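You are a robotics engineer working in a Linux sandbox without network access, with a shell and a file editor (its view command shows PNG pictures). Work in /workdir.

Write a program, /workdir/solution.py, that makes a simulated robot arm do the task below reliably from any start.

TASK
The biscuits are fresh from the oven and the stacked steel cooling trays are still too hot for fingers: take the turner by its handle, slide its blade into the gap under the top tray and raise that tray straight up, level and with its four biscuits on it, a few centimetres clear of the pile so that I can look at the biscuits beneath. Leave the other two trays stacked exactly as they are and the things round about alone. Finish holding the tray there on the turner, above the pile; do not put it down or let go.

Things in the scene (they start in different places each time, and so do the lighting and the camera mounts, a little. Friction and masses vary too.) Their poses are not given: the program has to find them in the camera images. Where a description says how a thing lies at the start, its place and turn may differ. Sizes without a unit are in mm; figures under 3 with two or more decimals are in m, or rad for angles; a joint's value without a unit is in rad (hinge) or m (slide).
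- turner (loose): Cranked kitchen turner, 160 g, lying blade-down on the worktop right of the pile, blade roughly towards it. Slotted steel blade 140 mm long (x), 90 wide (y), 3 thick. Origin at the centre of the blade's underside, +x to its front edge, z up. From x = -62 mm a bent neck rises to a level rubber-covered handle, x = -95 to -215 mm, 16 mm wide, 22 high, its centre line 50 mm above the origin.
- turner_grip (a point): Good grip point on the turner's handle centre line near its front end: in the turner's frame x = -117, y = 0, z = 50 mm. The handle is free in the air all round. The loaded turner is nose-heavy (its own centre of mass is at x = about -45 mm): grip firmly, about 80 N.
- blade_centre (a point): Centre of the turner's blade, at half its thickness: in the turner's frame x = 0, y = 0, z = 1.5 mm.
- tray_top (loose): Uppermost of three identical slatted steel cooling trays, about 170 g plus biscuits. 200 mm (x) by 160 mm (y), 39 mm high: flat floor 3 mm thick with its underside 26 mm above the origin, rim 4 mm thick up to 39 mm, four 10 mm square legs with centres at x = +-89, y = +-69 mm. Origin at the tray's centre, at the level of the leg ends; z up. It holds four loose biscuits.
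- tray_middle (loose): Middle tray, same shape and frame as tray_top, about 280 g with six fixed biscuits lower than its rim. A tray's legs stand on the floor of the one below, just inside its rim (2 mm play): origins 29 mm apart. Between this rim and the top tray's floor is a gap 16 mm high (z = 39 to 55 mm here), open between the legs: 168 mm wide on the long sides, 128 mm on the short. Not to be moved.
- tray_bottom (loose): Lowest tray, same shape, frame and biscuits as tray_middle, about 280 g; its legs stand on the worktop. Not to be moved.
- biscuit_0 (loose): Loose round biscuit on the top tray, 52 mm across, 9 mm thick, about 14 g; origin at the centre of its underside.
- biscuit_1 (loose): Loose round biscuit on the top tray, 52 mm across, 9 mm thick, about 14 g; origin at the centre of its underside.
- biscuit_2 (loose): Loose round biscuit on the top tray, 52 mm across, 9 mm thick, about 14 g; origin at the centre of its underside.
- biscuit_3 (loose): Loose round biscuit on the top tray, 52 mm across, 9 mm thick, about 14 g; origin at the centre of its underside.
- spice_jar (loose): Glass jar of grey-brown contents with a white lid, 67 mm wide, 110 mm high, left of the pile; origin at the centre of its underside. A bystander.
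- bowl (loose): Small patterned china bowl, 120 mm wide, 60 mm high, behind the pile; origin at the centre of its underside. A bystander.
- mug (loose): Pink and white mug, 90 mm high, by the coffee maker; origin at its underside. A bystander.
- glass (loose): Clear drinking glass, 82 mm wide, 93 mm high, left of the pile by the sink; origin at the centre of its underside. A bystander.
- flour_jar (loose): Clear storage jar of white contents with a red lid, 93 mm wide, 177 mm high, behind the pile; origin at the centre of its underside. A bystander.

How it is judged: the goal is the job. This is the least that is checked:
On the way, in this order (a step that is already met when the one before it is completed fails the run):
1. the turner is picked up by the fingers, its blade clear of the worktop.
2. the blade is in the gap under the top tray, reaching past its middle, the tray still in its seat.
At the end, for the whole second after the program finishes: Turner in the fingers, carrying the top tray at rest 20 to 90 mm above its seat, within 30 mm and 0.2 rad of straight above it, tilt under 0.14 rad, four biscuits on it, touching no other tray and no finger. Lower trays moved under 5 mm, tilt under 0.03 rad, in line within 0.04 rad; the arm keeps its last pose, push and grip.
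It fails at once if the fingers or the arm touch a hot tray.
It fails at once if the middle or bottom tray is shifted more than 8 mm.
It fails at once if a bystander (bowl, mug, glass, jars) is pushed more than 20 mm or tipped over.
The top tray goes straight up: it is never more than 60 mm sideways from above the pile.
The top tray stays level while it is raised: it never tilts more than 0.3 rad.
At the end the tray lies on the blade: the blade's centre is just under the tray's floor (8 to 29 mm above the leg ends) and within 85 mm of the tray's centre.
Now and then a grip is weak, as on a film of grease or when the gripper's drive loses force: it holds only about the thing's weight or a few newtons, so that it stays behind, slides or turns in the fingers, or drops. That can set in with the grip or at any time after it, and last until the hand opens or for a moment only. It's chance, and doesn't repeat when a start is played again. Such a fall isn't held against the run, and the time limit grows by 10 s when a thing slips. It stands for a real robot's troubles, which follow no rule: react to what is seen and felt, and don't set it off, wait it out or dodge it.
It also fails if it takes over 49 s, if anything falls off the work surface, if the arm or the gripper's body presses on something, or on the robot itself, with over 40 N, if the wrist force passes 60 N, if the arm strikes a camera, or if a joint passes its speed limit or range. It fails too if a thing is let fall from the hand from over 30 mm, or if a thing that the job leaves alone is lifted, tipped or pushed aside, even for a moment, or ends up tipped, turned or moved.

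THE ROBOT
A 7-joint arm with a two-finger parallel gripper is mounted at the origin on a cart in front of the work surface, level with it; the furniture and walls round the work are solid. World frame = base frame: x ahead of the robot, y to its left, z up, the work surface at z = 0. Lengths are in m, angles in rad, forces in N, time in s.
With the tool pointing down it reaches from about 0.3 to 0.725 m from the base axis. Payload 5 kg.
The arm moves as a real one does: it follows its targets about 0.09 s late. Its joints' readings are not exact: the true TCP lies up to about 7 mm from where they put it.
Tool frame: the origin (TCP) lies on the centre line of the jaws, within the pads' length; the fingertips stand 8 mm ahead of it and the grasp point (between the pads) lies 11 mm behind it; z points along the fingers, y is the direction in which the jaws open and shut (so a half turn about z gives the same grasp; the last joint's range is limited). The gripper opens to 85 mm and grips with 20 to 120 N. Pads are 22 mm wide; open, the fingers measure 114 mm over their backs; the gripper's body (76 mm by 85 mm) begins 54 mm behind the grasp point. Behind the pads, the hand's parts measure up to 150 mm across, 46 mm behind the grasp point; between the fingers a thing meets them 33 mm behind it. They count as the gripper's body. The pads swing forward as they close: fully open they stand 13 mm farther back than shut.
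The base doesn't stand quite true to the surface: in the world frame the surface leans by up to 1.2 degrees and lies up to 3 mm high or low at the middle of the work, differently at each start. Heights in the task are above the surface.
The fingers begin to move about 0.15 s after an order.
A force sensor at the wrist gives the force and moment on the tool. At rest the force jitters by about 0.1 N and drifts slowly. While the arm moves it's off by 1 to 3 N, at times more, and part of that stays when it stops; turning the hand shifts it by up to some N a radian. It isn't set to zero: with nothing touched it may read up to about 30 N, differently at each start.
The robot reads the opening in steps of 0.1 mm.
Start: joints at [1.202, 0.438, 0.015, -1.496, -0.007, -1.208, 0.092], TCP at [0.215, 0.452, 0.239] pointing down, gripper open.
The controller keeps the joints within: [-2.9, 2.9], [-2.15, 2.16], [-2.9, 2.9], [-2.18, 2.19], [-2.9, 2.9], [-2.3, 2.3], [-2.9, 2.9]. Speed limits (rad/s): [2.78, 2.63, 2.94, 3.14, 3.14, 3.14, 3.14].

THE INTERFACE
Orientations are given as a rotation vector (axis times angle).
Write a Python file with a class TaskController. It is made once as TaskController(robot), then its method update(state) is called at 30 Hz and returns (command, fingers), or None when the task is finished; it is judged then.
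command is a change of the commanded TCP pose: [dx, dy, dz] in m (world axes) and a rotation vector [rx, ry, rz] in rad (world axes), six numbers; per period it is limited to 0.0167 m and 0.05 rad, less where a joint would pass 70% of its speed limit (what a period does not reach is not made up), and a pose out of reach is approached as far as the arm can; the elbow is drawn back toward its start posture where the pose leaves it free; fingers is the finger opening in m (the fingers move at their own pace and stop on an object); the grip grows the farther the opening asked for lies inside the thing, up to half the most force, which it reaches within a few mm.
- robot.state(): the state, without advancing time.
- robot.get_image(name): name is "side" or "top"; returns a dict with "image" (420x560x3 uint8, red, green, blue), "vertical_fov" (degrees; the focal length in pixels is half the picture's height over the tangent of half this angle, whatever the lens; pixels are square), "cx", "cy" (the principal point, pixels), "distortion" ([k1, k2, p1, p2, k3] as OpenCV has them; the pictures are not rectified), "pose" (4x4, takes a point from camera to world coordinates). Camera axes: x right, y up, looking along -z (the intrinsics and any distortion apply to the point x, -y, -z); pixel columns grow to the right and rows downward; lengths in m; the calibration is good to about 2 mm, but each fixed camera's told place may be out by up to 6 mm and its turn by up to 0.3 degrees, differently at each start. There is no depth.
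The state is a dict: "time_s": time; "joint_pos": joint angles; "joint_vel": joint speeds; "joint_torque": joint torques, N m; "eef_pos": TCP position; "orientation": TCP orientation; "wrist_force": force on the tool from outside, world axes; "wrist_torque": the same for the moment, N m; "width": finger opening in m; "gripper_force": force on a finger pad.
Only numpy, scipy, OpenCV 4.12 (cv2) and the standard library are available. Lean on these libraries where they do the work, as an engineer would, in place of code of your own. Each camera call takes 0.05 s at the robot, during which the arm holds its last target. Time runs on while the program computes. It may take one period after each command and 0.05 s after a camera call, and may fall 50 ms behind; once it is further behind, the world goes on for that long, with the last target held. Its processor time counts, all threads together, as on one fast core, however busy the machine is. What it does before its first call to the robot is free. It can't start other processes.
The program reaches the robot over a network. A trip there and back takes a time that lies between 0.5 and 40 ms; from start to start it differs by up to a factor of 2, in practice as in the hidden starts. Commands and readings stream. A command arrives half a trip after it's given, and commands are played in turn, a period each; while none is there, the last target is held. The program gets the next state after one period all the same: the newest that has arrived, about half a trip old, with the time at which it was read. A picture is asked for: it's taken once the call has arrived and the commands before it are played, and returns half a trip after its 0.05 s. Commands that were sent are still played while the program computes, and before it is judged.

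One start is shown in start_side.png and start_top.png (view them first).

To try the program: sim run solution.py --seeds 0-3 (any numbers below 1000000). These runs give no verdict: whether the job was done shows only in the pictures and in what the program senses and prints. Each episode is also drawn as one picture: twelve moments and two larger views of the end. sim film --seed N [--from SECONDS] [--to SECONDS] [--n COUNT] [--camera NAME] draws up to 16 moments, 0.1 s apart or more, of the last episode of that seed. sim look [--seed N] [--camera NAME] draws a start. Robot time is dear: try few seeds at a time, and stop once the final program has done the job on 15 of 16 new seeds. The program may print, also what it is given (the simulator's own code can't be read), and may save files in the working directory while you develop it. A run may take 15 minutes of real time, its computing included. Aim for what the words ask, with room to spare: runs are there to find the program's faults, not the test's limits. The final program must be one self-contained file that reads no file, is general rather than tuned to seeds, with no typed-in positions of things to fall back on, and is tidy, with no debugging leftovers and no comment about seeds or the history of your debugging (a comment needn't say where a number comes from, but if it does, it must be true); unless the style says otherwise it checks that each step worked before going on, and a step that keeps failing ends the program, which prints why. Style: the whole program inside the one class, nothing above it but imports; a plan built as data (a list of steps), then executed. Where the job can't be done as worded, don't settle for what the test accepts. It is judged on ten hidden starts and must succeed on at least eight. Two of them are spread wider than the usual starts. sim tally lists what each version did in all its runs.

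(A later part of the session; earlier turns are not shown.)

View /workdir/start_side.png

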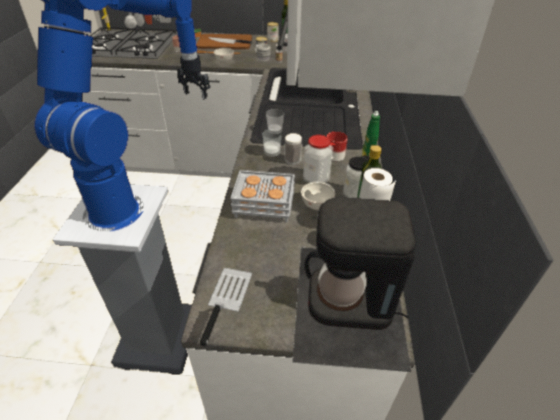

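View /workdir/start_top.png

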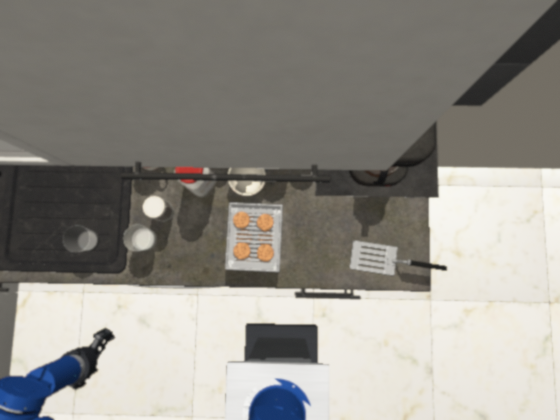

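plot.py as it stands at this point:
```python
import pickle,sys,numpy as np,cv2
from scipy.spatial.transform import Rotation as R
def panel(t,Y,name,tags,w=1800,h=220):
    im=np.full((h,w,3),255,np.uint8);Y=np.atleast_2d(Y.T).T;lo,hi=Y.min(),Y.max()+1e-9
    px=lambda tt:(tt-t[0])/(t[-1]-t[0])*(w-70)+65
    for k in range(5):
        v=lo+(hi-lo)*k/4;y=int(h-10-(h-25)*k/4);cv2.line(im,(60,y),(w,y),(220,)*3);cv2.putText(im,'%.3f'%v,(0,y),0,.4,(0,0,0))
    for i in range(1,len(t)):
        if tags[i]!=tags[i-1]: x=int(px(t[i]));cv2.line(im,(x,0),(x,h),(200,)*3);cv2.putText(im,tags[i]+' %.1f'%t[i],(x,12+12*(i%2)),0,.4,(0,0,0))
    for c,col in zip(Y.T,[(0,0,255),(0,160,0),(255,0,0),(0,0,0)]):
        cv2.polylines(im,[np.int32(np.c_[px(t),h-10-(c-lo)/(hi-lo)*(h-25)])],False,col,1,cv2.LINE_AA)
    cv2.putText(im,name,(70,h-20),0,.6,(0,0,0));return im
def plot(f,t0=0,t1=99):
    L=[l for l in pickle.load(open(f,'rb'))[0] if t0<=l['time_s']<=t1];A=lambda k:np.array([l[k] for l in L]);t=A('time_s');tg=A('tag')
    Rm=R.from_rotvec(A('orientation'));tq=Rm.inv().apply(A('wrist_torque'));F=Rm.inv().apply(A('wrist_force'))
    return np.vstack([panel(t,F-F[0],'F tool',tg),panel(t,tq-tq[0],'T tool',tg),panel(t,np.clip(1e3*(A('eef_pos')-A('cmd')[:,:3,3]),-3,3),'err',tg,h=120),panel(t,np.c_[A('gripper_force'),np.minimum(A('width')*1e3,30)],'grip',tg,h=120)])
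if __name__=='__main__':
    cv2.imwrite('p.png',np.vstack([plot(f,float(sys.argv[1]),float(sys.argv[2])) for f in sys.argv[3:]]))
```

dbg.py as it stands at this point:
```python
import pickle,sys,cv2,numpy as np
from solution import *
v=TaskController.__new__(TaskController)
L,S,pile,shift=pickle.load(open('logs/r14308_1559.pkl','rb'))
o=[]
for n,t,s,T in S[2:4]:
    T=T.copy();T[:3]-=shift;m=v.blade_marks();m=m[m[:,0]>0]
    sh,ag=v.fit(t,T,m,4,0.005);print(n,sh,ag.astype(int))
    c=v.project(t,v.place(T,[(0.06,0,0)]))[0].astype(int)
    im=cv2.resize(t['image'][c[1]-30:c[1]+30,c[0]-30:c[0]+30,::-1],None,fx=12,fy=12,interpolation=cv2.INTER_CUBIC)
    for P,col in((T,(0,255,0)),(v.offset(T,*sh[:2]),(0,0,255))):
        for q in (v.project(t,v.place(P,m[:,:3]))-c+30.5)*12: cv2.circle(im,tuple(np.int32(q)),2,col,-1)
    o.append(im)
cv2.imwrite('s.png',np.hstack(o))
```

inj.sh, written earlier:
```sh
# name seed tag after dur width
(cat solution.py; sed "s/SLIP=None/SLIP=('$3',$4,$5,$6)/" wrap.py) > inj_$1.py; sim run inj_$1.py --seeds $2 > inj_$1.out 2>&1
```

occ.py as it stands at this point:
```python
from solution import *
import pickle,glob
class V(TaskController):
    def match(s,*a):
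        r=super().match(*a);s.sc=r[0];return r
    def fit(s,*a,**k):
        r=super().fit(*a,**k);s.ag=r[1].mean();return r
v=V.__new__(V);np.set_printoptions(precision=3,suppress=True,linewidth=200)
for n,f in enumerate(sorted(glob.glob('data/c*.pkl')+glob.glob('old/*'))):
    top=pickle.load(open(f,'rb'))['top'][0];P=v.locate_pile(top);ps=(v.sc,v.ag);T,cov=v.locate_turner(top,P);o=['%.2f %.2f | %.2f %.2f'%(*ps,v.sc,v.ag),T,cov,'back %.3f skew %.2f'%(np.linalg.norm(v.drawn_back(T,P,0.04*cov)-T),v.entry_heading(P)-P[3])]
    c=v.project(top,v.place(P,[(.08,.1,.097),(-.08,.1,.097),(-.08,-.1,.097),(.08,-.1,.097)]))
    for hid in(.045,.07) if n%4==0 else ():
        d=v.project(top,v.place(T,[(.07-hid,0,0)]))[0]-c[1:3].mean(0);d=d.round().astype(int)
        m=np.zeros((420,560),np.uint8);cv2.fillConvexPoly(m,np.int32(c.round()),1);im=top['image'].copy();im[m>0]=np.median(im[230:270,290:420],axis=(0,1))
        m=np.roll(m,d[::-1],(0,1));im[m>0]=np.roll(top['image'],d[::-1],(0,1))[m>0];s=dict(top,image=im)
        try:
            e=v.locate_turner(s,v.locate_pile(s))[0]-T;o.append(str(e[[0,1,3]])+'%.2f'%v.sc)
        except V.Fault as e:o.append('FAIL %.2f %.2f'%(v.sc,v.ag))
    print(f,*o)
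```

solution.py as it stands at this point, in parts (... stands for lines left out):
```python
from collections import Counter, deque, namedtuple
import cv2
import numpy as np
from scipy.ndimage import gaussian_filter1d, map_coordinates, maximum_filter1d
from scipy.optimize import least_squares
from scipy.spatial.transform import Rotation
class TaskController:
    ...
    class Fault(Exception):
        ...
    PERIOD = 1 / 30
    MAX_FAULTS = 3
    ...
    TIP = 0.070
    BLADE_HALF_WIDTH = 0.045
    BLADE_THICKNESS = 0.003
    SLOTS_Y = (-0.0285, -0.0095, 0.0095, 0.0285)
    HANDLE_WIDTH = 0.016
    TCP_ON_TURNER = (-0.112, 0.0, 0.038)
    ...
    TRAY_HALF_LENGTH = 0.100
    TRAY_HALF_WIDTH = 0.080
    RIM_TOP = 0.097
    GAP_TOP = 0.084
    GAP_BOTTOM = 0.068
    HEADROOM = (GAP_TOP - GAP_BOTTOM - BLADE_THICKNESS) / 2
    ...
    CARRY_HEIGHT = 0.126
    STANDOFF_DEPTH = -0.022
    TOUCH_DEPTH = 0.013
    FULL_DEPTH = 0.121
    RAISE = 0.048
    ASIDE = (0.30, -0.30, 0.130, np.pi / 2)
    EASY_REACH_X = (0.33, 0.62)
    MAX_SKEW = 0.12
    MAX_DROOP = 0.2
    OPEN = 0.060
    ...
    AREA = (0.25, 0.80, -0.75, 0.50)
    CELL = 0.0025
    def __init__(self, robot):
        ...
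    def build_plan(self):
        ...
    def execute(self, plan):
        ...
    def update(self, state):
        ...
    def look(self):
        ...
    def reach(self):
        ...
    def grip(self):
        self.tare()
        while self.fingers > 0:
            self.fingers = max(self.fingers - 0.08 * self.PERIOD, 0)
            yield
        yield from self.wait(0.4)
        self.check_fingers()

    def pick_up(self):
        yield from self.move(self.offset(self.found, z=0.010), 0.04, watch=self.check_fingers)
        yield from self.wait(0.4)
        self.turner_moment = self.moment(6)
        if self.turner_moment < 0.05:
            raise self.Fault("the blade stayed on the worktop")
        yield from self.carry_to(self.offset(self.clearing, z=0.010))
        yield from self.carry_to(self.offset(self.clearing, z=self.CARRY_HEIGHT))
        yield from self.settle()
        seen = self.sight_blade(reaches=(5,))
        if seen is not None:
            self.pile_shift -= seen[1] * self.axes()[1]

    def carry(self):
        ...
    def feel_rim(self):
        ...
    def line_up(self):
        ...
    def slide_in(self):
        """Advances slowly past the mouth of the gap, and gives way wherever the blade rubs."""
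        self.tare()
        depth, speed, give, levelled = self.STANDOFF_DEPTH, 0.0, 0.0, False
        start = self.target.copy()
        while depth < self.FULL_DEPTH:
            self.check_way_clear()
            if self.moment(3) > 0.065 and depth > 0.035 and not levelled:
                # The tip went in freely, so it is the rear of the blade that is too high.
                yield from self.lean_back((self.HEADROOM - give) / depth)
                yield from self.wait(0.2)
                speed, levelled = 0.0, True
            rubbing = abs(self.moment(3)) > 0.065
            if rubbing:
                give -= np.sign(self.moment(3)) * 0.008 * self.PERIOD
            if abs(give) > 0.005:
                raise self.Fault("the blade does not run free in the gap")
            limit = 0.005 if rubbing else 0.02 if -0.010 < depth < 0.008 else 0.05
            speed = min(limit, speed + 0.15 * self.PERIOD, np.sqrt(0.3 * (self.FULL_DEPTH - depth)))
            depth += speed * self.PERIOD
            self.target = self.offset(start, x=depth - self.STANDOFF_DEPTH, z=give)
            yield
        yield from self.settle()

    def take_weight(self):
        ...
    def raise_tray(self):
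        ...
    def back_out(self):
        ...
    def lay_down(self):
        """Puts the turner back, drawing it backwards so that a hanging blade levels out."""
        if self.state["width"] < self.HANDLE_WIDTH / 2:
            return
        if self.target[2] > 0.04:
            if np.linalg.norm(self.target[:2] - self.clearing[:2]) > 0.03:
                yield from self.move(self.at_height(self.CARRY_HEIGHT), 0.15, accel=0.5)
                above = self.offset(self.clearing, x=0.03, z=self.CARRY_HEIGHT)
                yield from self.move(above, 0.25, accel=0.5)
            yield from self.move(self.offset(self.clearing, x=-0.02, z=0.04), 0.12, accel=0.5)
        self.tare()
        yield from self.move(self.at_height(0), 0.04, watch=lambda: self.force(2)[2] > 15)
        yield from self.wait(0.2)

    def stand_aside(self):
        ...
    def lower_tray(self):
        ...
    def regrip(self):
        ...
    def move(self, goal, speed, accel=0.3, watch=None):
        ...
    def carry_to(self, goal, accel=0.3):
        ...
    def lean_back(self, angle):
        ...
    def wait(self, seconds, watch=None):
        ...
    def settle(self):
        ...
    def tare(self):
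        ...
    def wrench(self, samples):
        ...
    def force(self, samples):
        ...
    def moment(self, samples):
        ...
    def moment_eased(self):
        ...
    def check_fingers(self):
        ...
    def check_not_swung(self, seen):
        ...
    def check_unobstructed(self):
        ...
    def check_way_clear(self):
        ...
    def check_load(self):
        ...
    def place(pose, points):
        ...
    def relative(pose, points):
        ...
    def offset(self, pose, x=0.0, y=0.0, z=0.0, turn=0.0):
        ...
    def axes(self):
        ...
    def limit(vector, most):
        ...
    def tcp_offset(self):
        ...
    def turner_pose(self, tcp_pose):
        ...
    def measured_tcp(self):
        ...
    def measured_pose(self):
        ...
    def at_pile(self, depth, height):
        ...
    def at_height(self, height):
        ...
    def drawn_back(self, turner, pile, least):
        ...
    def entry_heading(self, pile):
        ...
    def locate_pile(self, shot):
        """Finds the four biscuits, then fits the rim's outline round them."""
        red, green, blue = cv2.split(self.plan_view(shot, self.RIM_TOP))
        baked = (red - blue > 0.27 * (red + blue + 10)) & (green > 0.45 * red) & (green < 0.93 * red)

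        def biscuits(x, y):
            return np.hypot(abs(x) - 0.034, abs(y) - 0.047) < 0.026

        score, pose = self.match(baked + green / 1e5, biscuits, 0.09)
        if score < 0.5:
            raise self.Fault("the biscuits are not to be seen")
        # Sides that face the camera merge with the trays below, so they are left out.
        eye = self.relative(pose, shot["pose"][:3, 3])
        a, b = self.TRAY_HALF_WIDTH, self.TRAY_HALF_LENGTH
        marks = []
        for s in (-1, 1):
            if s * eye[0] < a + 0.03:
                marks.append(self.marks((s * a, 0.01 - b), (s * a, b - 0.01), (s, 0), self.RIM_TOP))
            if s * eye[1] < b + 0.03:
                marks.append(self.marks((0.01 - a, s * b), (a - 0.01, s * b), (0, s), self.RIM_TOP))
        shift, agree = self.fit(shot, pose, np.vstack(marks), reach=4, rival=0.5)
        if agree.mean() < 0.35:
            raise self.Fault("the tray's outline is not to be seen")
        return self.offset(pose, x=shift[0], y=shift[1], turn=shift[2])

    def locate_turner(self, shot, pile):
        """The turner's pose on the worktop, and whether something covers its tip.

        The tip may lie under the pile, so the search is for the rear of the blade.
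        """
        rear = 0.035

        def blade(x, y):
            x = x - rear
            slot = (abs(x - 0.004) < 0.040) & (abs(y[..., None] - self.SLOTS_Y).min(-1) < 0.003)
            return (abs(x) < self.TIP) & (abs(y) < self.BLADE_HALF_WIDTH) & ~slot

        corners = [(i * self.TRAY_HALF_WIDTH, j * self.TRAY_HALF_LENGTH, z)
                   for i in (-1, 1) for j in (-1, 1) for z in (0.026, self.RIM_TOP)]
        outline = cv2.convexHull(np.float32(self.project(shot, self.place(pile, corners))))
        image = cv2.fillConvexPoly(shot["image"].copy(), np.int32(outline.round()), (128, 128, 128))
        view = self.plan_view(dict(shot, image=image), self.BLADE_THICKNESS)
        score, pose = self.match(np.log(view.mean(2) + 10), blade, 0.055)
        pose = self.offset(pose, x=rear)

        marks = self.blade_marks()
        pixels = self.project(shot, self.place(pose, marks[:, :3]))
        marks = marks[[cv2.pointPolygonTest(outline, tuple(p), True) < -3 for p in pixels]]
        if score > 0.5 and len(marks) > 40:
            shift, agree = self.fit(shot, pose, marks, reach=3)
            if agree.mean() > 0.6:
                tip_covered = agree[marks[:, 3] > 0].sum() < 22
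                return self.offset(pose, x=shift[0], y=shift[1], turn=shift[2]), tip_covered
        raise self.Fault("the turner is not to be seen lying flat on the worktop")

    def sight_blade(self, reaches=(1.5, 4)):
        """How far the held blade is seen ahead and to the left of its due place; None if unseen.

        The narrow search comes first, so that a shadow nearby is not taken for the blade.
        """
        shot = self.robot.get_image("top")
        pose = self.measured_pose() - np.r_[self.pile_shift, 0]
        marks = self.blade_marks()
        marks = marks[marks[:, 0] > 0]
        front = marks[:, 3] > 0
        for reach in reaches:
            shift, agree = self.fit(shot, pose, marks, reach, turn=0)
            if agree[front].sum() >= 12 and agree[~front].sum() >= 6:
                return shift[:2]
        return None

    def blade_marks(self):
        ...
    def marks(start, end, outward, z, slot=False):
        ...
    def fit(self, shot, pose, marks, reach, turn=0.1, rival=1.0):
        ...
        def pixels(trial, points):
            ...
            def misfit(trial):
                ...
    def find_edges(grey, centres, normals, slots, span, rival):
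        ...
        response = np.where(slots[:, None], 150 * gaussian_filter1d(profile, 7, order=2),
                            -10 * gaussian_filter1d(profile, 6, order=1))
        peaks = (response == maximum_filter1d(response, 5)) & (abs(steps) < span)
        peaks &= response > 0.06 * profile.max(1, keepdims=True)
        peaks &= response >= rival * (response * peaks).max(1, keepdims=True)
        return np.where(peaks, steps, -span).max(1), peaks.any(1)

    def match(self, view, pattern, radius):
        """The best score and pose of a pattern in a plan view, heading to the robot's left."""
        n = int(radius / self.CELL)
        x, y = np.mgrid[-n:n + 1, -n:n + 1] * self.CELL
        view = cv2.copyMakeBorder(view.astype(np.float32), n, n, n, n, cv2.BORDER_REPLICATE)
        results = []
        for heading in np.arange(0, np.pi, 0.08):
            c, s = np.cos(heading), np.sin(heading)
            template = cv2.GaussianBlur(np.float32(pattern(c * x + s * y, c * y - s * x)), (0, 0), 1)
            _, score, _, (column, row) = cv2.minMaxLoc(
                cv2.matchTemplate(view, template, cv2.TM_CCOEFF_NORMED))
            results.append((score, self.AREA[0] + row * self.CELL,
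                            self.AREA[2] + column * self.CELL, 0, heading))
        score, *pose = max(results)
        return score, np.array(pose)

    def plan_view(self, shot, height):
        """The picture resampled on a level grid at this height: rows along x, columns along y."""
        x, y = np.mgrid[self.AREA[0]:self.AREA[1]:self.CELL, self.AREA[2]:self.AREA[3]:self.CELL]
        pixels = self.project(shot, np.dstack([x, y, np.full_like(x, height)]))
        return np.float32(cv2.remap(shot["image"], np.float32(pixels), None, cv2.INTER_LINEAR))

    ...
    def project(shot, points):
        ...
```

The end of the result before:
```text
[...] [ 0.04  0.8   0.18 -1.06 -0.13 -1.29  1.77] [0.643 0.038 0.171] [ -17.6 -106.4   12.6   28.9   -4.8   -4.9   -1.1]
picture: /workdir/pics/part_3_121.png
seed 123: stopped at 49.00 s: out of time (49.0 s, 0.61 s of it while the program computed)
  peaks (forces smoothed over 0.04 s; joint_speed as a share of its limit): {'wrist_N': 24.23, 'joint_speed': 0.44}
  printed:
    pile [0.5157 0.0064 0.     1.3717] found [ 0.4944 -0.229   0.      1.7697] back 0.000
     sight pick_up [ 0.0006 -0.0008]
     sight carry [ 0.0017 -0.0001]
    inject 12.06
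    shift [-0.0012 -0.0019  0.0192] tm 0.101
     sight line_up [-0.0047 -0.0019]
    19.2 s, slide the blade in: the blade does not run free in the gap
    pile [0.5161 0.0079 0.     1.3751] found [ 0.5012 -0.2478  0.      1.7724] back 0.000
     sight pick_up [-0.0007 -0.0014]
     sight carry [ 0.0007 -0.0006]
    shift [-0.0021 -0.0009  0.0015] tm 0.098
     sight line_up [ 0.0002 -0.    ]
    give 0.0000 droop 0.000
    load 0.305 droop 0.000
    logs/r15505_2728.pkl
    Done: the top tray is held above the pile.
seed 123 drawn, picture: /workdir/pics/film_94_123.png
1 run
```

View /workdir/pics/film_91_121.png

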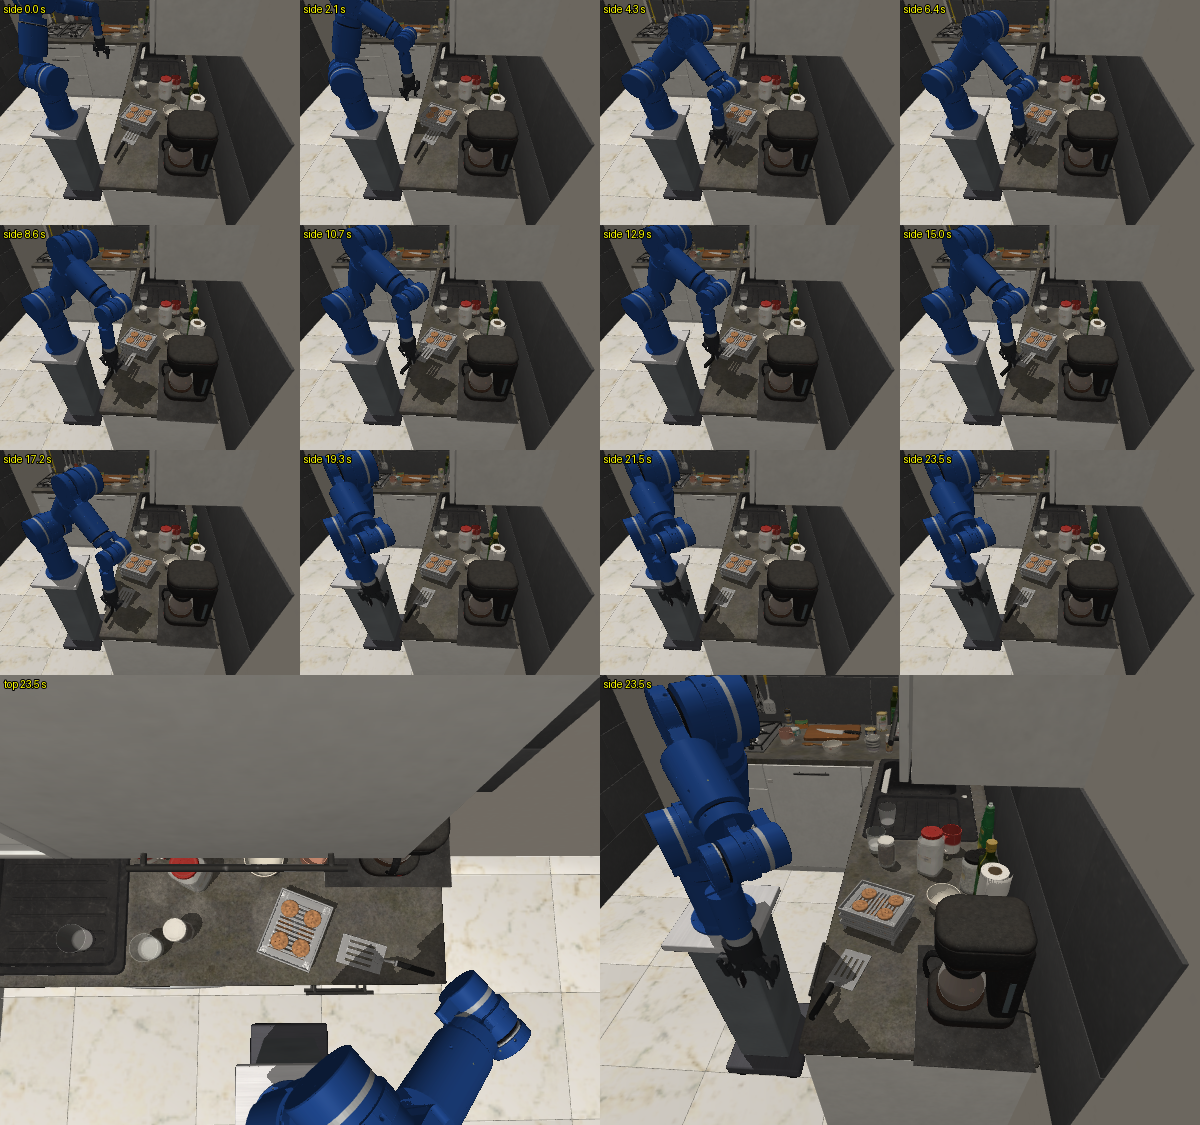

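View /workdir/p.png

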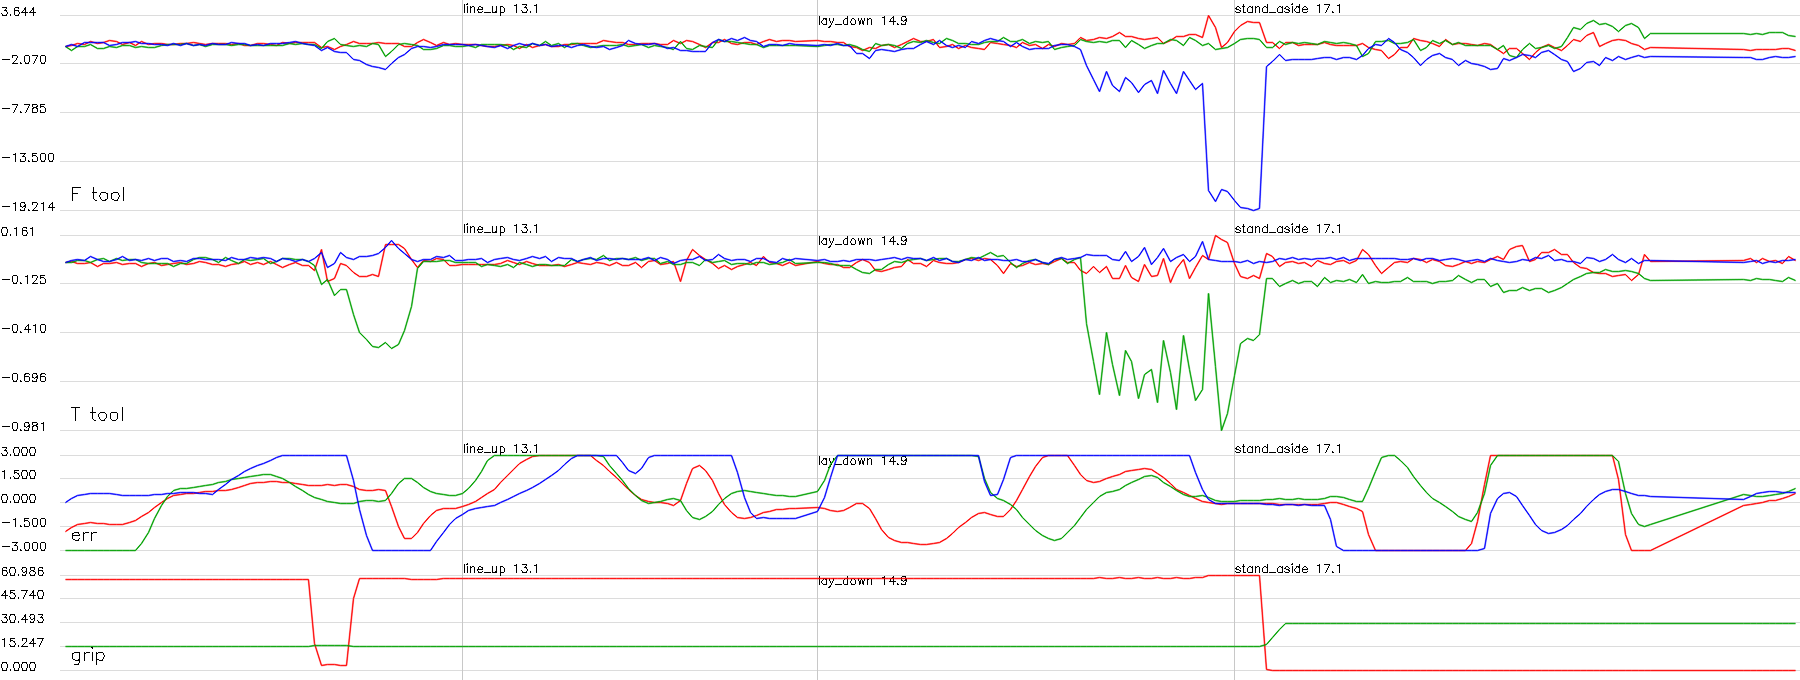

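```bash
cd /workdir; python3 plot.py 14 21 logs/r15505_2728.pkl; cat > dbg.py <<'E'
from solution import *
import pickle
class V(TaskController):
    def match(s,view,*a):
        r=super().match(view,*a);print(r);s.view=view;return r
    def fit(s,*a,**k):
        r=super().fit(*a,**k);print(r[0],r[1].mean());return r
v=V.__new__(V)
S=pickle.load(open('logs/r15388_2617.pkl','rb'))[1];top=S[-2][1]
try: v.locate_turner(top,v.locate_pile(top))
except V.Fault as e:print(e)
cv2.imwrite('s.png',cv2.resize(cv2.normalize(v.view,None,0,255,cv2.NORM_MINMAX),None,fx=3,fy=3))
E
python3 dbg.py
```

View /workdir/p.png

View /workdir/s.png

```text
(0.8674889206886292, array([ 0.54  , -0.0225,  0.    ,  1.2   ]))
[-7.82521963e-05  3.34816887e-03 -1.17413027e-02] 0.7962962962962963
(0.700110137462616, array([ 0.3425, -0.4125,  0.    ,  2.96  ]))
[0.00175019 0.00661229 0.09225693] 0.09302325581395349
the turner is not to be seen lying flat on the worktop
[ WARN:0@0.880] global loadsave.cpp:1063 imwrite_ Unsupported depth image for selected encoder is fallbacked to CV_8U.
```

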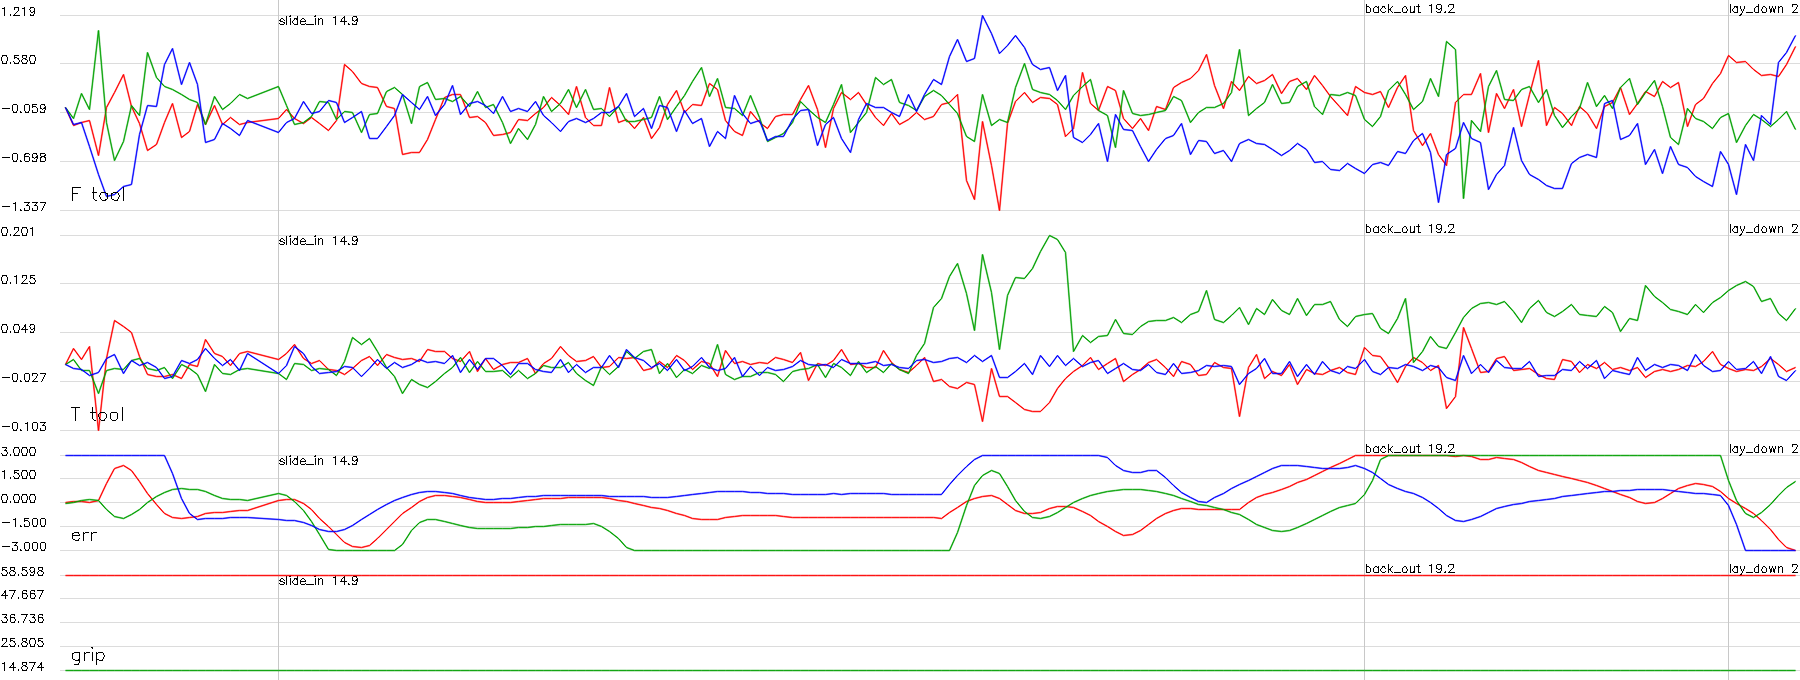

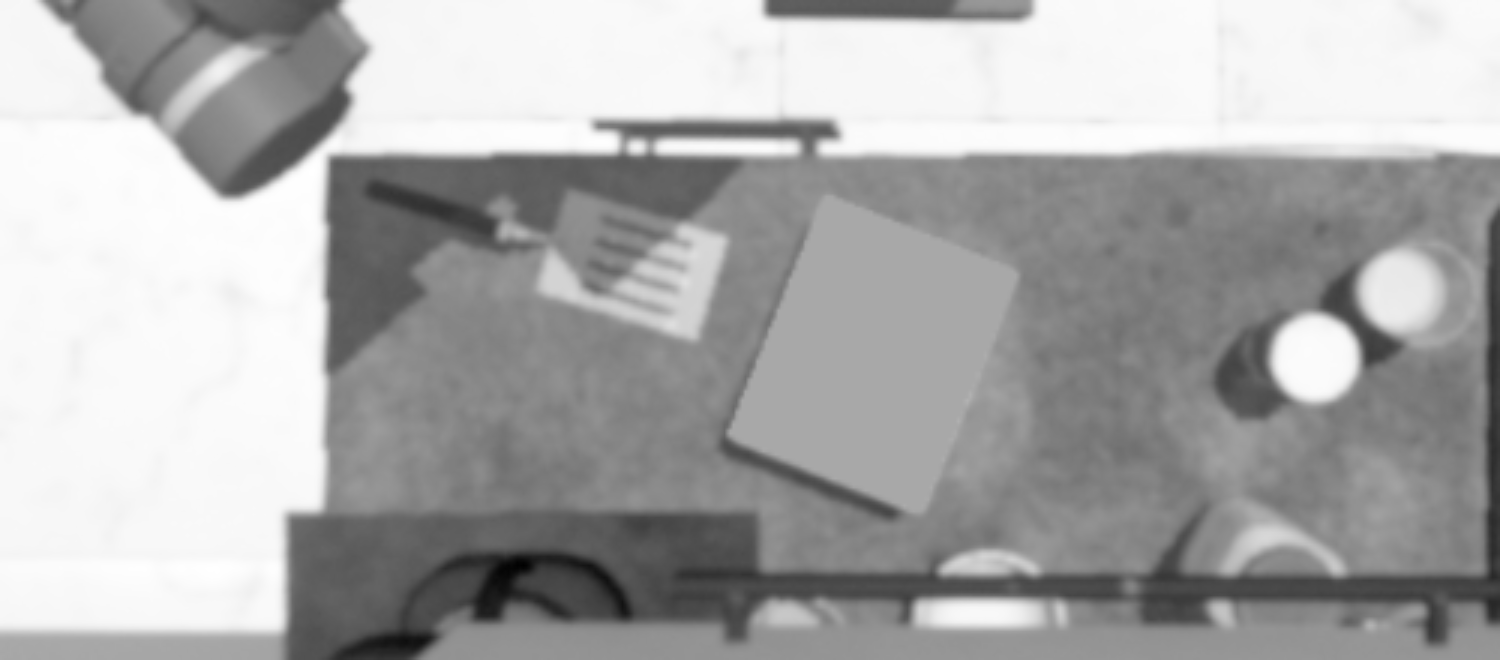

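```bash
cd /workdir; python3 - <<'E'
s=open('solution.py').read()
def rep(a,b):
    global s
    assert s.count(a)==1,(a,s.count(a)); s=s.replace(a,b)
def between(a,b,new):
    global s
    i=s.index(a); j=s.index(b,i); s=s[:i]+new+s[j:]
rep('''                yield from self.wait(0.2)
                speed, levelled''','''                yield from self.wait(0.4)
                self.tare()
                speed, levelled''')
rep('''        score, pose = self.match(baked + green / 1e5, biscuits, 0.09)''','''        score, pose = self.match(baked + green / 1e5, biscuits, 0.09)[0]''')
between("        score, pose = self.match(np.log","    def sight_blade",'''        fits = []
        for _, pose in self.match(np.log(view.mean(2) + 10), blade, 0.06, detail=0.008)[:5]:
            pose = self.offset(pose, x=rear)
            marks = self.blade_marks()
            pixels = self.project(shot, self.place(pose, marks[:, :3]))
            marks = marks[[cv2.pointPolygonTest(outline, tuple(p), True) < -3 for p in pixels]]
            if len(marks) > 60:
                shift, agree = self.fit(shot, pose, marks, reach=3)
                pose = self.offset(pose, x=shift[0], y=shift[1], turn=shift[2])
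                fits.append((agree.mean(), pose, agree[marks[:, 3] > 0].sum() < 22))
        agreement, pose, tip_covered = max(fits, key=lambda fit: fit[0], default=(0, None, None))
        if agreement < 0.6:
            raise self.Fault("the turner is not to be seen lying flat on the worktop")
        return pose, tip_covered

''')
between("    def match(self","    def plan_view",'''    def match(self, view, pattern, radius, detail=None):
        """Scores and poses of a pattern in a plan view, best first, heading to the robot's left.

        With `detail`, only features finer than that count, so that shadows matter little.
        """
        def prepare(image):
            image = np.float32(image)
            return image - cv2.GaussianBlur(image, (0, 0), detail / self.CELL) if detail else image

        n = int(radius / self.CELL)
        x, y = np.mgrid[-n:n + 1, -n:n + 1] * self.CELL
        view = cv2.copyMakeBorder(prepare(view), n, n, n, n, cv2.BORDER_REPLICATE)
        results = []
        for heading in np.arange(0, np.pi, 0.08):
            c, s = np.cos(heading), np.sin(heading)
            template = cv2.GaussianBlur(prepare(pattern(c * x + s * y, c * y - s * x)), (0, 0), 1)
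            _, score, _, (column, row) = cv2.minMaxLoc(
                cv2.matchTemplate(view, template, cv2.TM_CCOEFF_NORMED))
            results.append((score, np.array([self.AREA[0] + row * self.CELL,
                                             self.AREA[2] + column * self.CELL, 0, heading])))
        return sorted(results, key=lambda result: -result[0])

''')
open('solution.py','w').write(s)
E
cat > occ.py <<'E'
from solution import *
import pickle,glob,time
class V(TaskController):
    def match(s,*a,**k):
        r=super().match(*a,**k);s.sc=r[0][0];s.ags=[];return r
    def fit(s,*a,**k):
        r=super().fit(*a,**k);s.ags.append(r[1].mean());return r
v=V.__new__(V);np.set_printoptions(precision=3,suppress=True,linewidth=200);rng=np.random.default_rng(0)
tops=[pickle.load(open(f,'rb'))['top'][0] for f in sorted(glob.glob('data/c*.pkl')+glob.glob('old/*'))]
tops+=[pickle.load(open('logs/r15388_2617.pkl','rb'))[1][-2][1]]
for n,top in enumerate(tops):
    t=time.process_time();P=v.locate_pile(top);T,cov=v.locate_turner(top,P);o=['%.2fs %.2f %.2f'%(time.process_time()-t,v.sc,max(v.ags)),T,cov]
    c=v.project(top,v.place(P,[(.08,.1,.097),(-.08,.1,.097),(-.08,-.1,.097),(.08,-.1,.097)]))
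    for hid in(.06,None,None):
        im=top['image'].copy()
        if hid:
            d=v.project(top,v.place(T,[(.07-hid,0,0)]))[0]-c[1:3].mean(0);d=d.round().astype(int)
            m=np.zeros((420,560),np.uint8);cv2.fillConvexPoly(m,np.int32(c.round()),1);im[m>0]=np.median(im[230:270,290:420],axis=(0,1))
            m=np.roll(m,d[::-1],(0,1));im[m>0]=np.roll(top['image'],d[::-1],(0,1))[m>0]
        else:
            u=v.project(top,T[None,:3])[0];m=np.ones((420,560),'f4');cv2.fillPoly(m,[np.int32(u+rng.uniform(-45,45,(4,2)))],.48);im=np.uint8(im*cv2.GaussianBlur(m,(0,0),.9)[...,None])
        s=dict(top,image=im)
        try:
            e=v.locate_turner(s,v.locate_pile(s))[0]-T;o.append('%.1fmm %.3f a%.2f |'%(1e3*np.hypot(*e[:2]),e[3],max(v.ags)))
        except V.Fault as e:o.append('FAIL %.2f'%(v.sc))
    print(n,*o)
E
python3 occ.py
```

```text
0 0.49s 0.88 1.00 [ 0.478 -0.231  0.     1.654] False 0.1mm 0.002 a1.00 | 0.1mm 0.001 a0.99 | 0.1mm -0.001 a0.99 |
1 0.45s 0.87 1.00 [ 0.534 -0.309  0.     1.451] False 0.3mm 0.003 a1.00 | 0.1mm -0.003 a0.98 | 0.1mm -0.001 a0.97 |
2 0.46s 0.84 1.00 [ 0.538 -0.311  0.     1.555] False 0.6mm -0.004 a1.00 | 0.1mm 0.002 a0.94 | 0.1mm -0.001 a0.96 |
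3 0.46s 0.90 1.00 [ 0.538 -0.242  0.     1.584] False 0.1mm -0.005 a1.00 | 0.1mm 0.001 a0.97 | 0.0mm -0.001 a0.99 |
4 0.47s 0.95 1.00 [ 0.463 -0.122  0.     1.915] False 0.5mm 0.005 a1.00 | 0.1mm -0.000 a0.96 | 0.0mm -0.000 a1.00 |
5 0.46s 0.92 1.00 [ 0.487 -0.241  0.     2.065] False 0.6mm 0.002 a1.00 | 0.0mm 0.000 a0.96 | 0.0mm 0.000 a1.00 |
6 0.50s 0.92 1.00 [ 0.45  -0.314  0.     1.428] False 1.0mm 0.004 a1.00 | 0.1mm -0.002 a0.99 | 0.4mm -0.000 a0.95 |
7 0.50s 0.90 1.00 [ 0.458 -0.168  0.     1.704] False 0.4mm -0.001 a1.00 | 0.2mm 0.002 a1.00 | 0.1mm -0.002 a0.99 |
8 0.45s 0.88 1.00 [ 0.489 -0.216  0.     1.64 ] False 0.4mm 0.006 a1.00 | 0.0mm -0.001 a0.98 | 0.0mm 0.001 a1.00 |
9 0.48s 0.91 1.00 [ 0.471 -0.242  0.     1.97 ] False 1.0mm 0.005 a1.00 | 0.1mm -0.001 a1.00 | 0.1mm -0.003 a0.95 |
10 0.44s 0.93 1.00 [ 0.484 -0.298  0.     1.585] False 0.3mm -0.008 a1.00 | 0.2mm -0.001 a0.97 | 0.1mm 0.000 a0.98 |
11 0.45s 0.93 1.00 [ 0.532 -0.313  0.     1.542] False 0.5mm -0.006 a1.00 | 0.1mm 0.001 a1.00 | 0.1mm 0.001 a0.99 |
12 0.44s 0.86 1.00 [ 0.502 -0.132  0.     1.27 ] True 0.1mm -0.000 a1.00 | 0.1mm 0.001 a0.97 | 0.1mm -0.000 a1.00 |
13 0.47s 0.88 1.00 [ 0.524 -0.151  0.     1.561] True 0.4mm 0.007 a1.00 | 0.1mm -0.002 a0.98 | 0.1mm -0.004 a0.98 |
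14 0.47s 0.91 1.00 [ 0.572 -0.238  0.     1.396] False 0.7mm 0.002 a1.00 | 0.0mm -0.000 a0.99 | 0.0mm 0.000 a1.00 |
15 0.48s 0.86 0.99 [ 0.494 -0.229  0.     1.769] False 0.5mm 0.007 a1.00 | 0.1mm 0.001 a0.96 | 0.1mm 0.002 a0.93 |
16 0.49s 0.91 1.00 [ 0.6   -0.122  0.     1.829] False 1.0mm 0.006 a1.00 | 0.2mm -0.000 a0.98 | 0.0mm 0.000 a0.99 |
17 0.48s 0.93 1.00 [ 0.479 -0.299  0.     1.752] False 0.1mm -0.002 a1.00 | 0.0mm 0.000 a1.00 | 0.0mm 0.001 a0.98 |
18 0.50s 0.91 1.00 [ 0.483 -0.279  0.     1.359] False 1.1mm -0.007 a1.00 | 0.0mm 0.000 a1.00 | 0.1mm 0.000 a0.97 |
19 0.46s 0.90 1.00 [ 0.496 -0.208  0.     1.533] False 0.5mm 0.002 a1.00 | 0.3mm 0.005 a0.93 | 0.1mm -0.002 a0.97 |
20 0.47s 0.86 1.00 [ 0.533 -0.186  0.     1.867] False 0.4mm 0.004 a1.00 | 0.1mm -0.000 a1.00 | 0.1mm 0.002 a0.97 |
21 0.47s 0.86 1.00 [ 0.498 -0.22   0.     1.637] False 0.2mm 0.001 a1.00 | 0.2mm -0.006 a0.85 | 0.1mm 0.002 a0.95 |
22 0.45s 0.90 1.00 [ 0.543 -0.097  0.     1.716] False 0.4mm -0.001 a1.00 | 0.1mm -0.001 a0.99 | 0.1mm -0.002 a1.00 |
23 0.48s 0.88 1.00 [ 0.483 -0.154  0.     2.029] False 0.5mm 0.007 a1.00 | 0.3mm 0.005 a0.96 | 0.0mm 0.001 a0.99 |
24 0.50s 0.86 1.00 [ 0.467 -0.323  0.     1.868] False 0.5mm 0.001 a1.00 | 0.1mm 0.001 a1.00 | 0.1mm -0.001 a0.96 |
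25 0.48s 0.90 1.00 [ 0.527 -0.314  0.     1.193] False 0.4mm -0.004 a0.99 | 0.1mm -0.000 a1.00 | 0.1mm 0.003 a0.88 |
26 0.42s 0.89 1.00 [ 0.554 -0.11   0.     1.18 ] False 0.5mm -0.006 a1.00 | 0.1mm 0.000 a0.98 | 0.1mm 0.001 a0.97 |
27 0.46s 0.90 1.00 [ 0.583 -0.174  0.     1.894] False 0.4mm 0.006 a1.00 | 0.1mm -0.002 a0.97 | 0.1mm -0.000 a0.99 |
28 0.46s 0.89 1.00 [ 0.48  -0.319  0.     1.182] False 1.6mm 0.001 a1.00 | 0.2mm -0.000 a0.93 | 0.1mm -0.003 a0.92 |
29 0.47s 0.90 1.00 [ 0.571 -0.248  0.     1.866] False 0.3mm 0.003 a1.00 | 0.1mm -0.000 a1.00 | 0.2mm 0.002 a0.94 |
30 0.48s 0.89 1.00 [ 0.512 -0.155  0.     1.684] False 0.1mm -0.001 a1.00 | 0.0mm -0.000 a1.00 | 0.0mm 0.000 a1.00 |
31 0.47s 0.89 1.00 [ 0.542 -0.164  0.     1.81 ] False 0.6mm 0.001 a1.00 | 0.1mm -0.002 a0.98 | 0.1mm 0.000 a1.00 |
32 0.43s 0.93 1.00 [ 0.487 -0.208  0.     1.432] False 0.2mm -0.003 a1.00 | 0.0mm 0.001 a1.00 | 0.2mm -0.002 a0.94 |
33 0.42s 0.87 1.00 [ 0.509 -0.205  0.     1.768] False 0.3mm 0.002 a1.00 | 0.1mm -0.000 a0.98 | 0.1mm -0.000 a0.98 |
34 0.45s 0.93 1.00 [ 0.555 -0.32   0.     1.431] False 0.4mm -0.000 a1.00 | 0.0mm -0.001 a1.00 | 0.1mm 0.000 a0.96 |
35 0.49s 0.91 0.98 [ 0.522 -0.307  0.     1.216] False 2.1mm -0.007 a1.00 | 0.1mm 0.003 a0.95 | 0.0mm 0.000 a0.98 |
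36 0.49s 0.91 1.00 [ 0.519 -0.096  0.     1.522] False 0.2mm 0.002 a1.00 | 0.2mm -0.000 a0.93 | 0.0mm 0.000 a0.99 |
37 0.51s 0.88 1.00 [ 0.5   -0.312  0.     1.643] False 1.1mm 0.006 a1.00 | 0.4mm 0.001 a0.98 | 0.2mm -0.002 a0.91 |
38 0.47s 0.88 1.00 [ 0.523 -0.193  0.     1.661] False 0.5mm -0.004 a1.00 | 0.0mm -0.001 a0.97 | 0.1mm -0.001 a0.97 |
39 0.46s 0.91 1.00 [ 0.537 -0.111  0.     1.302] False 0.8mm -0.002 a1.00 | 0.1mm 0.001 a0.98 | 0.0mm -0.000 a1.00 |
40 0.48s 0.90 1.00 [ 0.517 -0.244  0.     1.517] False 0.2mm -0.002 a1.00 | 0.1mm -0.000 a0.96 | 0.0mm -0.000 a0.99 |
41 0.47s 0.92 1.00 [ 0.472 -0.163  0.     1.206] False 1.0mm 0.002 a1.00 | 0.2mm -0.005 a0.95 | 0.2mm -0.001 a0.98 |
42 0.48s 0.91 1.00 [ 0.565 -0.202  0.     1.842] False 0.1mm 0.002 a1.00 | 0.1mm 0.002 a0.99 | 0.0mm 0.001 a0.99 |
43 0.45s 0.91 1.00 [ 0.506 -0.231  0.     1.512] False 0.7mm -0.006 a1.00 | 0.2mm 0.000 a0.93 | 0.1mm -0.001 a0.97 |
44 0.43s 0.90 1.00 [ 0.561 -0.101  0.     1.966] False 0.2mm 0.003 a1.00 | 0.1mm 0.000 a0.98 | 0.0mm 0.000 a1.00 |
45 0.45s 0.92 1.00 [ 0.519 -0.25   0.     1.28 ] False 0.4mm 0.005 a1.00 | 0.2mm -0.001 a1.00 | 0.1mm 0.002 a0.97 |
46 0.46s 0.86 1.00 [ 0.558 -0.259  0.     1.494] False 1.2mm 0.008 a1.00 | 0.1mm -0.001 a0.93 | 0.0mm -0.005 a0.99 |
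47 0.47s 0.87 1.00 [ 0.588 -0.173  0.     1.608] False 0.3mm 0.007 a1.00 | 0.1mm 0.001 a0.99 | 0.2mm 0.001 a0.99 |
48 0.42s 0.82 1.00 [ 0.506 -0.168  0.     1.401] False 0.9mm 0.002 a1.00 | 0.0mm -0.000 a1.00 | 0.0mm 0.000 a1.00 |
49 0.50s 0.88 1.00 [ 0.524 -0.242  0.     1.595] False 1.0mm 0.007 a1.00 | 0.1mm -0.001 a0.93 | 0.5mm 0.005 a0.95 |
50 0.48s 0.88 1.00 [ 0.492 -0.296  0.     1.541] False 1.4mm 0.013 a1.00 | 0.1mm -0.004 a0.89 | 0.1mm 0.001 a0.99 |
51 0.49s 0.90 1.00 [ 0.589 -0.101  0.     1.779] False 0.9mm 0.001 a1.00 | 0.0mm -0.003 a1.00 | 0.0mm -0.001 a0.99 |
52 0.47s 0.90 1.00 [ 0.534 -0.237  0.     1.732] False 0.5mm 0.008 a1.00 | 0.0mm 0.000 a1.00 | 0.1mm 0.001 a0.99 |
53 0.42s 0.90 1.00 [ 0.469 -0.308  0.     1.401] False 0.2mm -0.004 a1.00 | 0.1mm -0.002 a0.98 | 0.1mm -0.000 a0.97 |
54 0.45s 0.88 1.00 [ 0.548 -0.274  0.     0.99 ] False 0.2mm -0.002 a1.00 | 0.0mm 0.002 a0.97 | 0.2mm -0.001 a0.95 |
55 0.48s 0.90 1.00 [ 0.579 -0.238  0.     1.27 ] False 0.6mm -0.008 a1.00 | 0.1mm 0.002 a1.00 | 0.1mm 0.000 a1.00 |
56 0.46s 0.90 1.00 [ 0.582 -0.192  0.     1.889] False 0.6mm 0.005 a1.00 | 0.1mm -0.001 a0.98 | 0.1mm -0.001 a0.98 |
57 0.45s 0.90 1.00 [ 0.548 -0.314  0.     1.623] False 0.6mm 0.000 a1.00 | 0.1mm -0.001 a1.00 | 0.2mm 0.003 a0.98 |
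58 0.47s 0.89 1.00 [ 0.502 -0.282  0.     1.699] False 0.3mm 0.008 a0.99 | 0.0mm -0.002 a0.99 | 0.0mm 0.002 a0.99 |
59 0.45s 0.90 1.00 [ 0.493 -0.233  0.     1.188] False 0.4mm 0.002 a1.00 | 0.0mm -0.002 a1.00 | 0.2mm -0.004 a1.00 |
60 0.47s 0.78 1.00 [ 0.469 -0.224  0.     1.272] False 0.0mm 0.001 a1.00 | 0.1mm 0.001 a0.95 | 0.1mm 0.000 a0.96 |
```

```bash
cd /workdir; bash inj.sh b 123 feel_rim 2.3 0.12 0.016 & bash inj.sh c 121 pick_up 2.3 99 0.0159 & bash inj.sh d 124 slide_in 2.4 99 0.0159 & bash inj.sh e 125 slide_in 2.6 0.3 0.016; wait; cat inj_[bcde].out
```

```text
seed 123: ran (24.56 s, 0.42 s of it while the program computed)
  peaks (forces smoothed over 0.04 s; joint_speed as a share of its limit): {'wrist_N': 4.13, 'joint_speed': 0.44}
  printed:
    pile [0.5157 0.0064 0.     1.3717] found [ 0.4944 -0.229   0.      1.7697] back 0.000
     sight pick_up [ 0.0005 -0.0008]
     sight carry [ 0.0018 -0.0001]
    inject 12.18
    shift [-0.0012 -0.0019  0.0188] tm 0.097
     sight line_up [-0.0046 -0.0019]
    give 0.0000 droop 0.080
    load 0.343 droop 0.080
    Done: the top tray is held above the pile.
    logs/r15717_2861.pkl
seed 123 drawn, picture: /workdir/pics/film_98_123.png
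1 run
seed 121: ran (42.85 s, 1.2 s of it while the program computed)
  peaks (forces smoothed over 0.04 s; joint_speed as a share of its limit): {'wrist_N': 4.65, 'joint_speed': 0.46}
  printed:
    pile [ 0.5369 -0.0211  0.      1.1893] found [ 0.5016 -0.1315  0.      1.2691] back 0.080
    6.1 s, grip the handle: the grip is weak
    pile [ 0.5369 -0.0211  0.      1.1883] found [ 0.5    -0.1306  0.      1.2677] back 0.080
    inject 15.24
     sight pick_up None
    15.9 s, pick up the turner: the turner has swung down in the fingers
    pile [ 0.5368 -0.0214  0.      1.1885] found [ 0.4677 -0.2219  0.      1.2687] back 0.000
     sight pick_up [0.0004 0.0009]
     sight carry [-0.0002 -0.0014]
    shift [-0.0004  0.0005  0.0008] tm 0.113
     sight line_up [-0.0002 -0.0001]
    give 0.0000 droop 0.000
    load 0.341 droop 0.000
    Done: the top tray is held above the pile.
    logs/r15738_2859.pkl
seed 121 drawn, picture: /workdir/pics/film_96_121.png
1 run
seed 124: stopped at 49.00 s: out of time (49.0 s, 0.85 s of it while the program computed)
  peaks (forces smoothed over 0.04 s; joint_speed as a share of its limit): {'wrist_N': 3.94, 'joint_speed': 0.47}
  printed:
    pile [0.554  0.1629 0.     1.6552] found [ 0.4789 -0.2993  0.      1.7511] back 0.000
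     sight pick_up [ 0.0008 -0.0018]
     sight carry [-0.0005 -0.0027]
    shift [-0.0045 -0.0001  0.0025] tm 0.105
     sight line_up [-0.0005 -0.0007]
    inject 20.02
    22.6 s, slide the blade in: the blade ran into something
    pile [0.5518 0.1819 0.     1.66  ] found [ 0.4846 -0.3104  0.      1.753 ] back 0.000
     sight pick_up [ 0.0003 -0.0022]
     sight carry [-0.0007 -0.0042]
    shift [-0.0064 -0.0001  0.0018] tm 0.114
     sight line_up [-0.0003  0.001 ]
    logs/r15744_2862.pkl
seed 124 drawn, picture: /workdir/pics/film_97_124.png
1 run
seed 125: ran (51.49 s, 0.89 s of it while the program computed)
  peaks (forces smoothed over 0.04 s; joint_speed as a share of its limit): {'wrist_N': 22.75, 'joint_speed': 0.41}
  printed:
    pile [0.5164 0.091  0.     1.5385] found [ 0.6003 -0.1225  0.      1.8285] back 0.000
     sight pick_up [-0.      0.0027]
     sight carry [-0.0002 -0.0024]
    shift [0.0001 0.001  0.0216] tm 0.104
     sight line_up [-0.006   0.0044]
    inject 17.27
    19.4 s, slide the blade in: the blade does not run free in the gap
    pile [0.5163 0.0926 0.     1.5369] found [ 0.6002 -0.143   0.      1.8249] back 0.000
     sight pick_up [-0.0009  0.0042]
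     sight carry [-0.0007 -0.0026]
    shift [ 0.0014  0.0018 -0.0002] tm 0.104
     sight line_up [0.0001 0.0006]
    give 0.0000 droop 0.000
    logs/r15749_2860.pkl
    load 0.317 droop 0.000
    Done: the top tray is held above the pile.
    logs/r15752_2860.pkl
seed 125 drawn, picture: /workdir/pics/film_95_125.png
1 run
```

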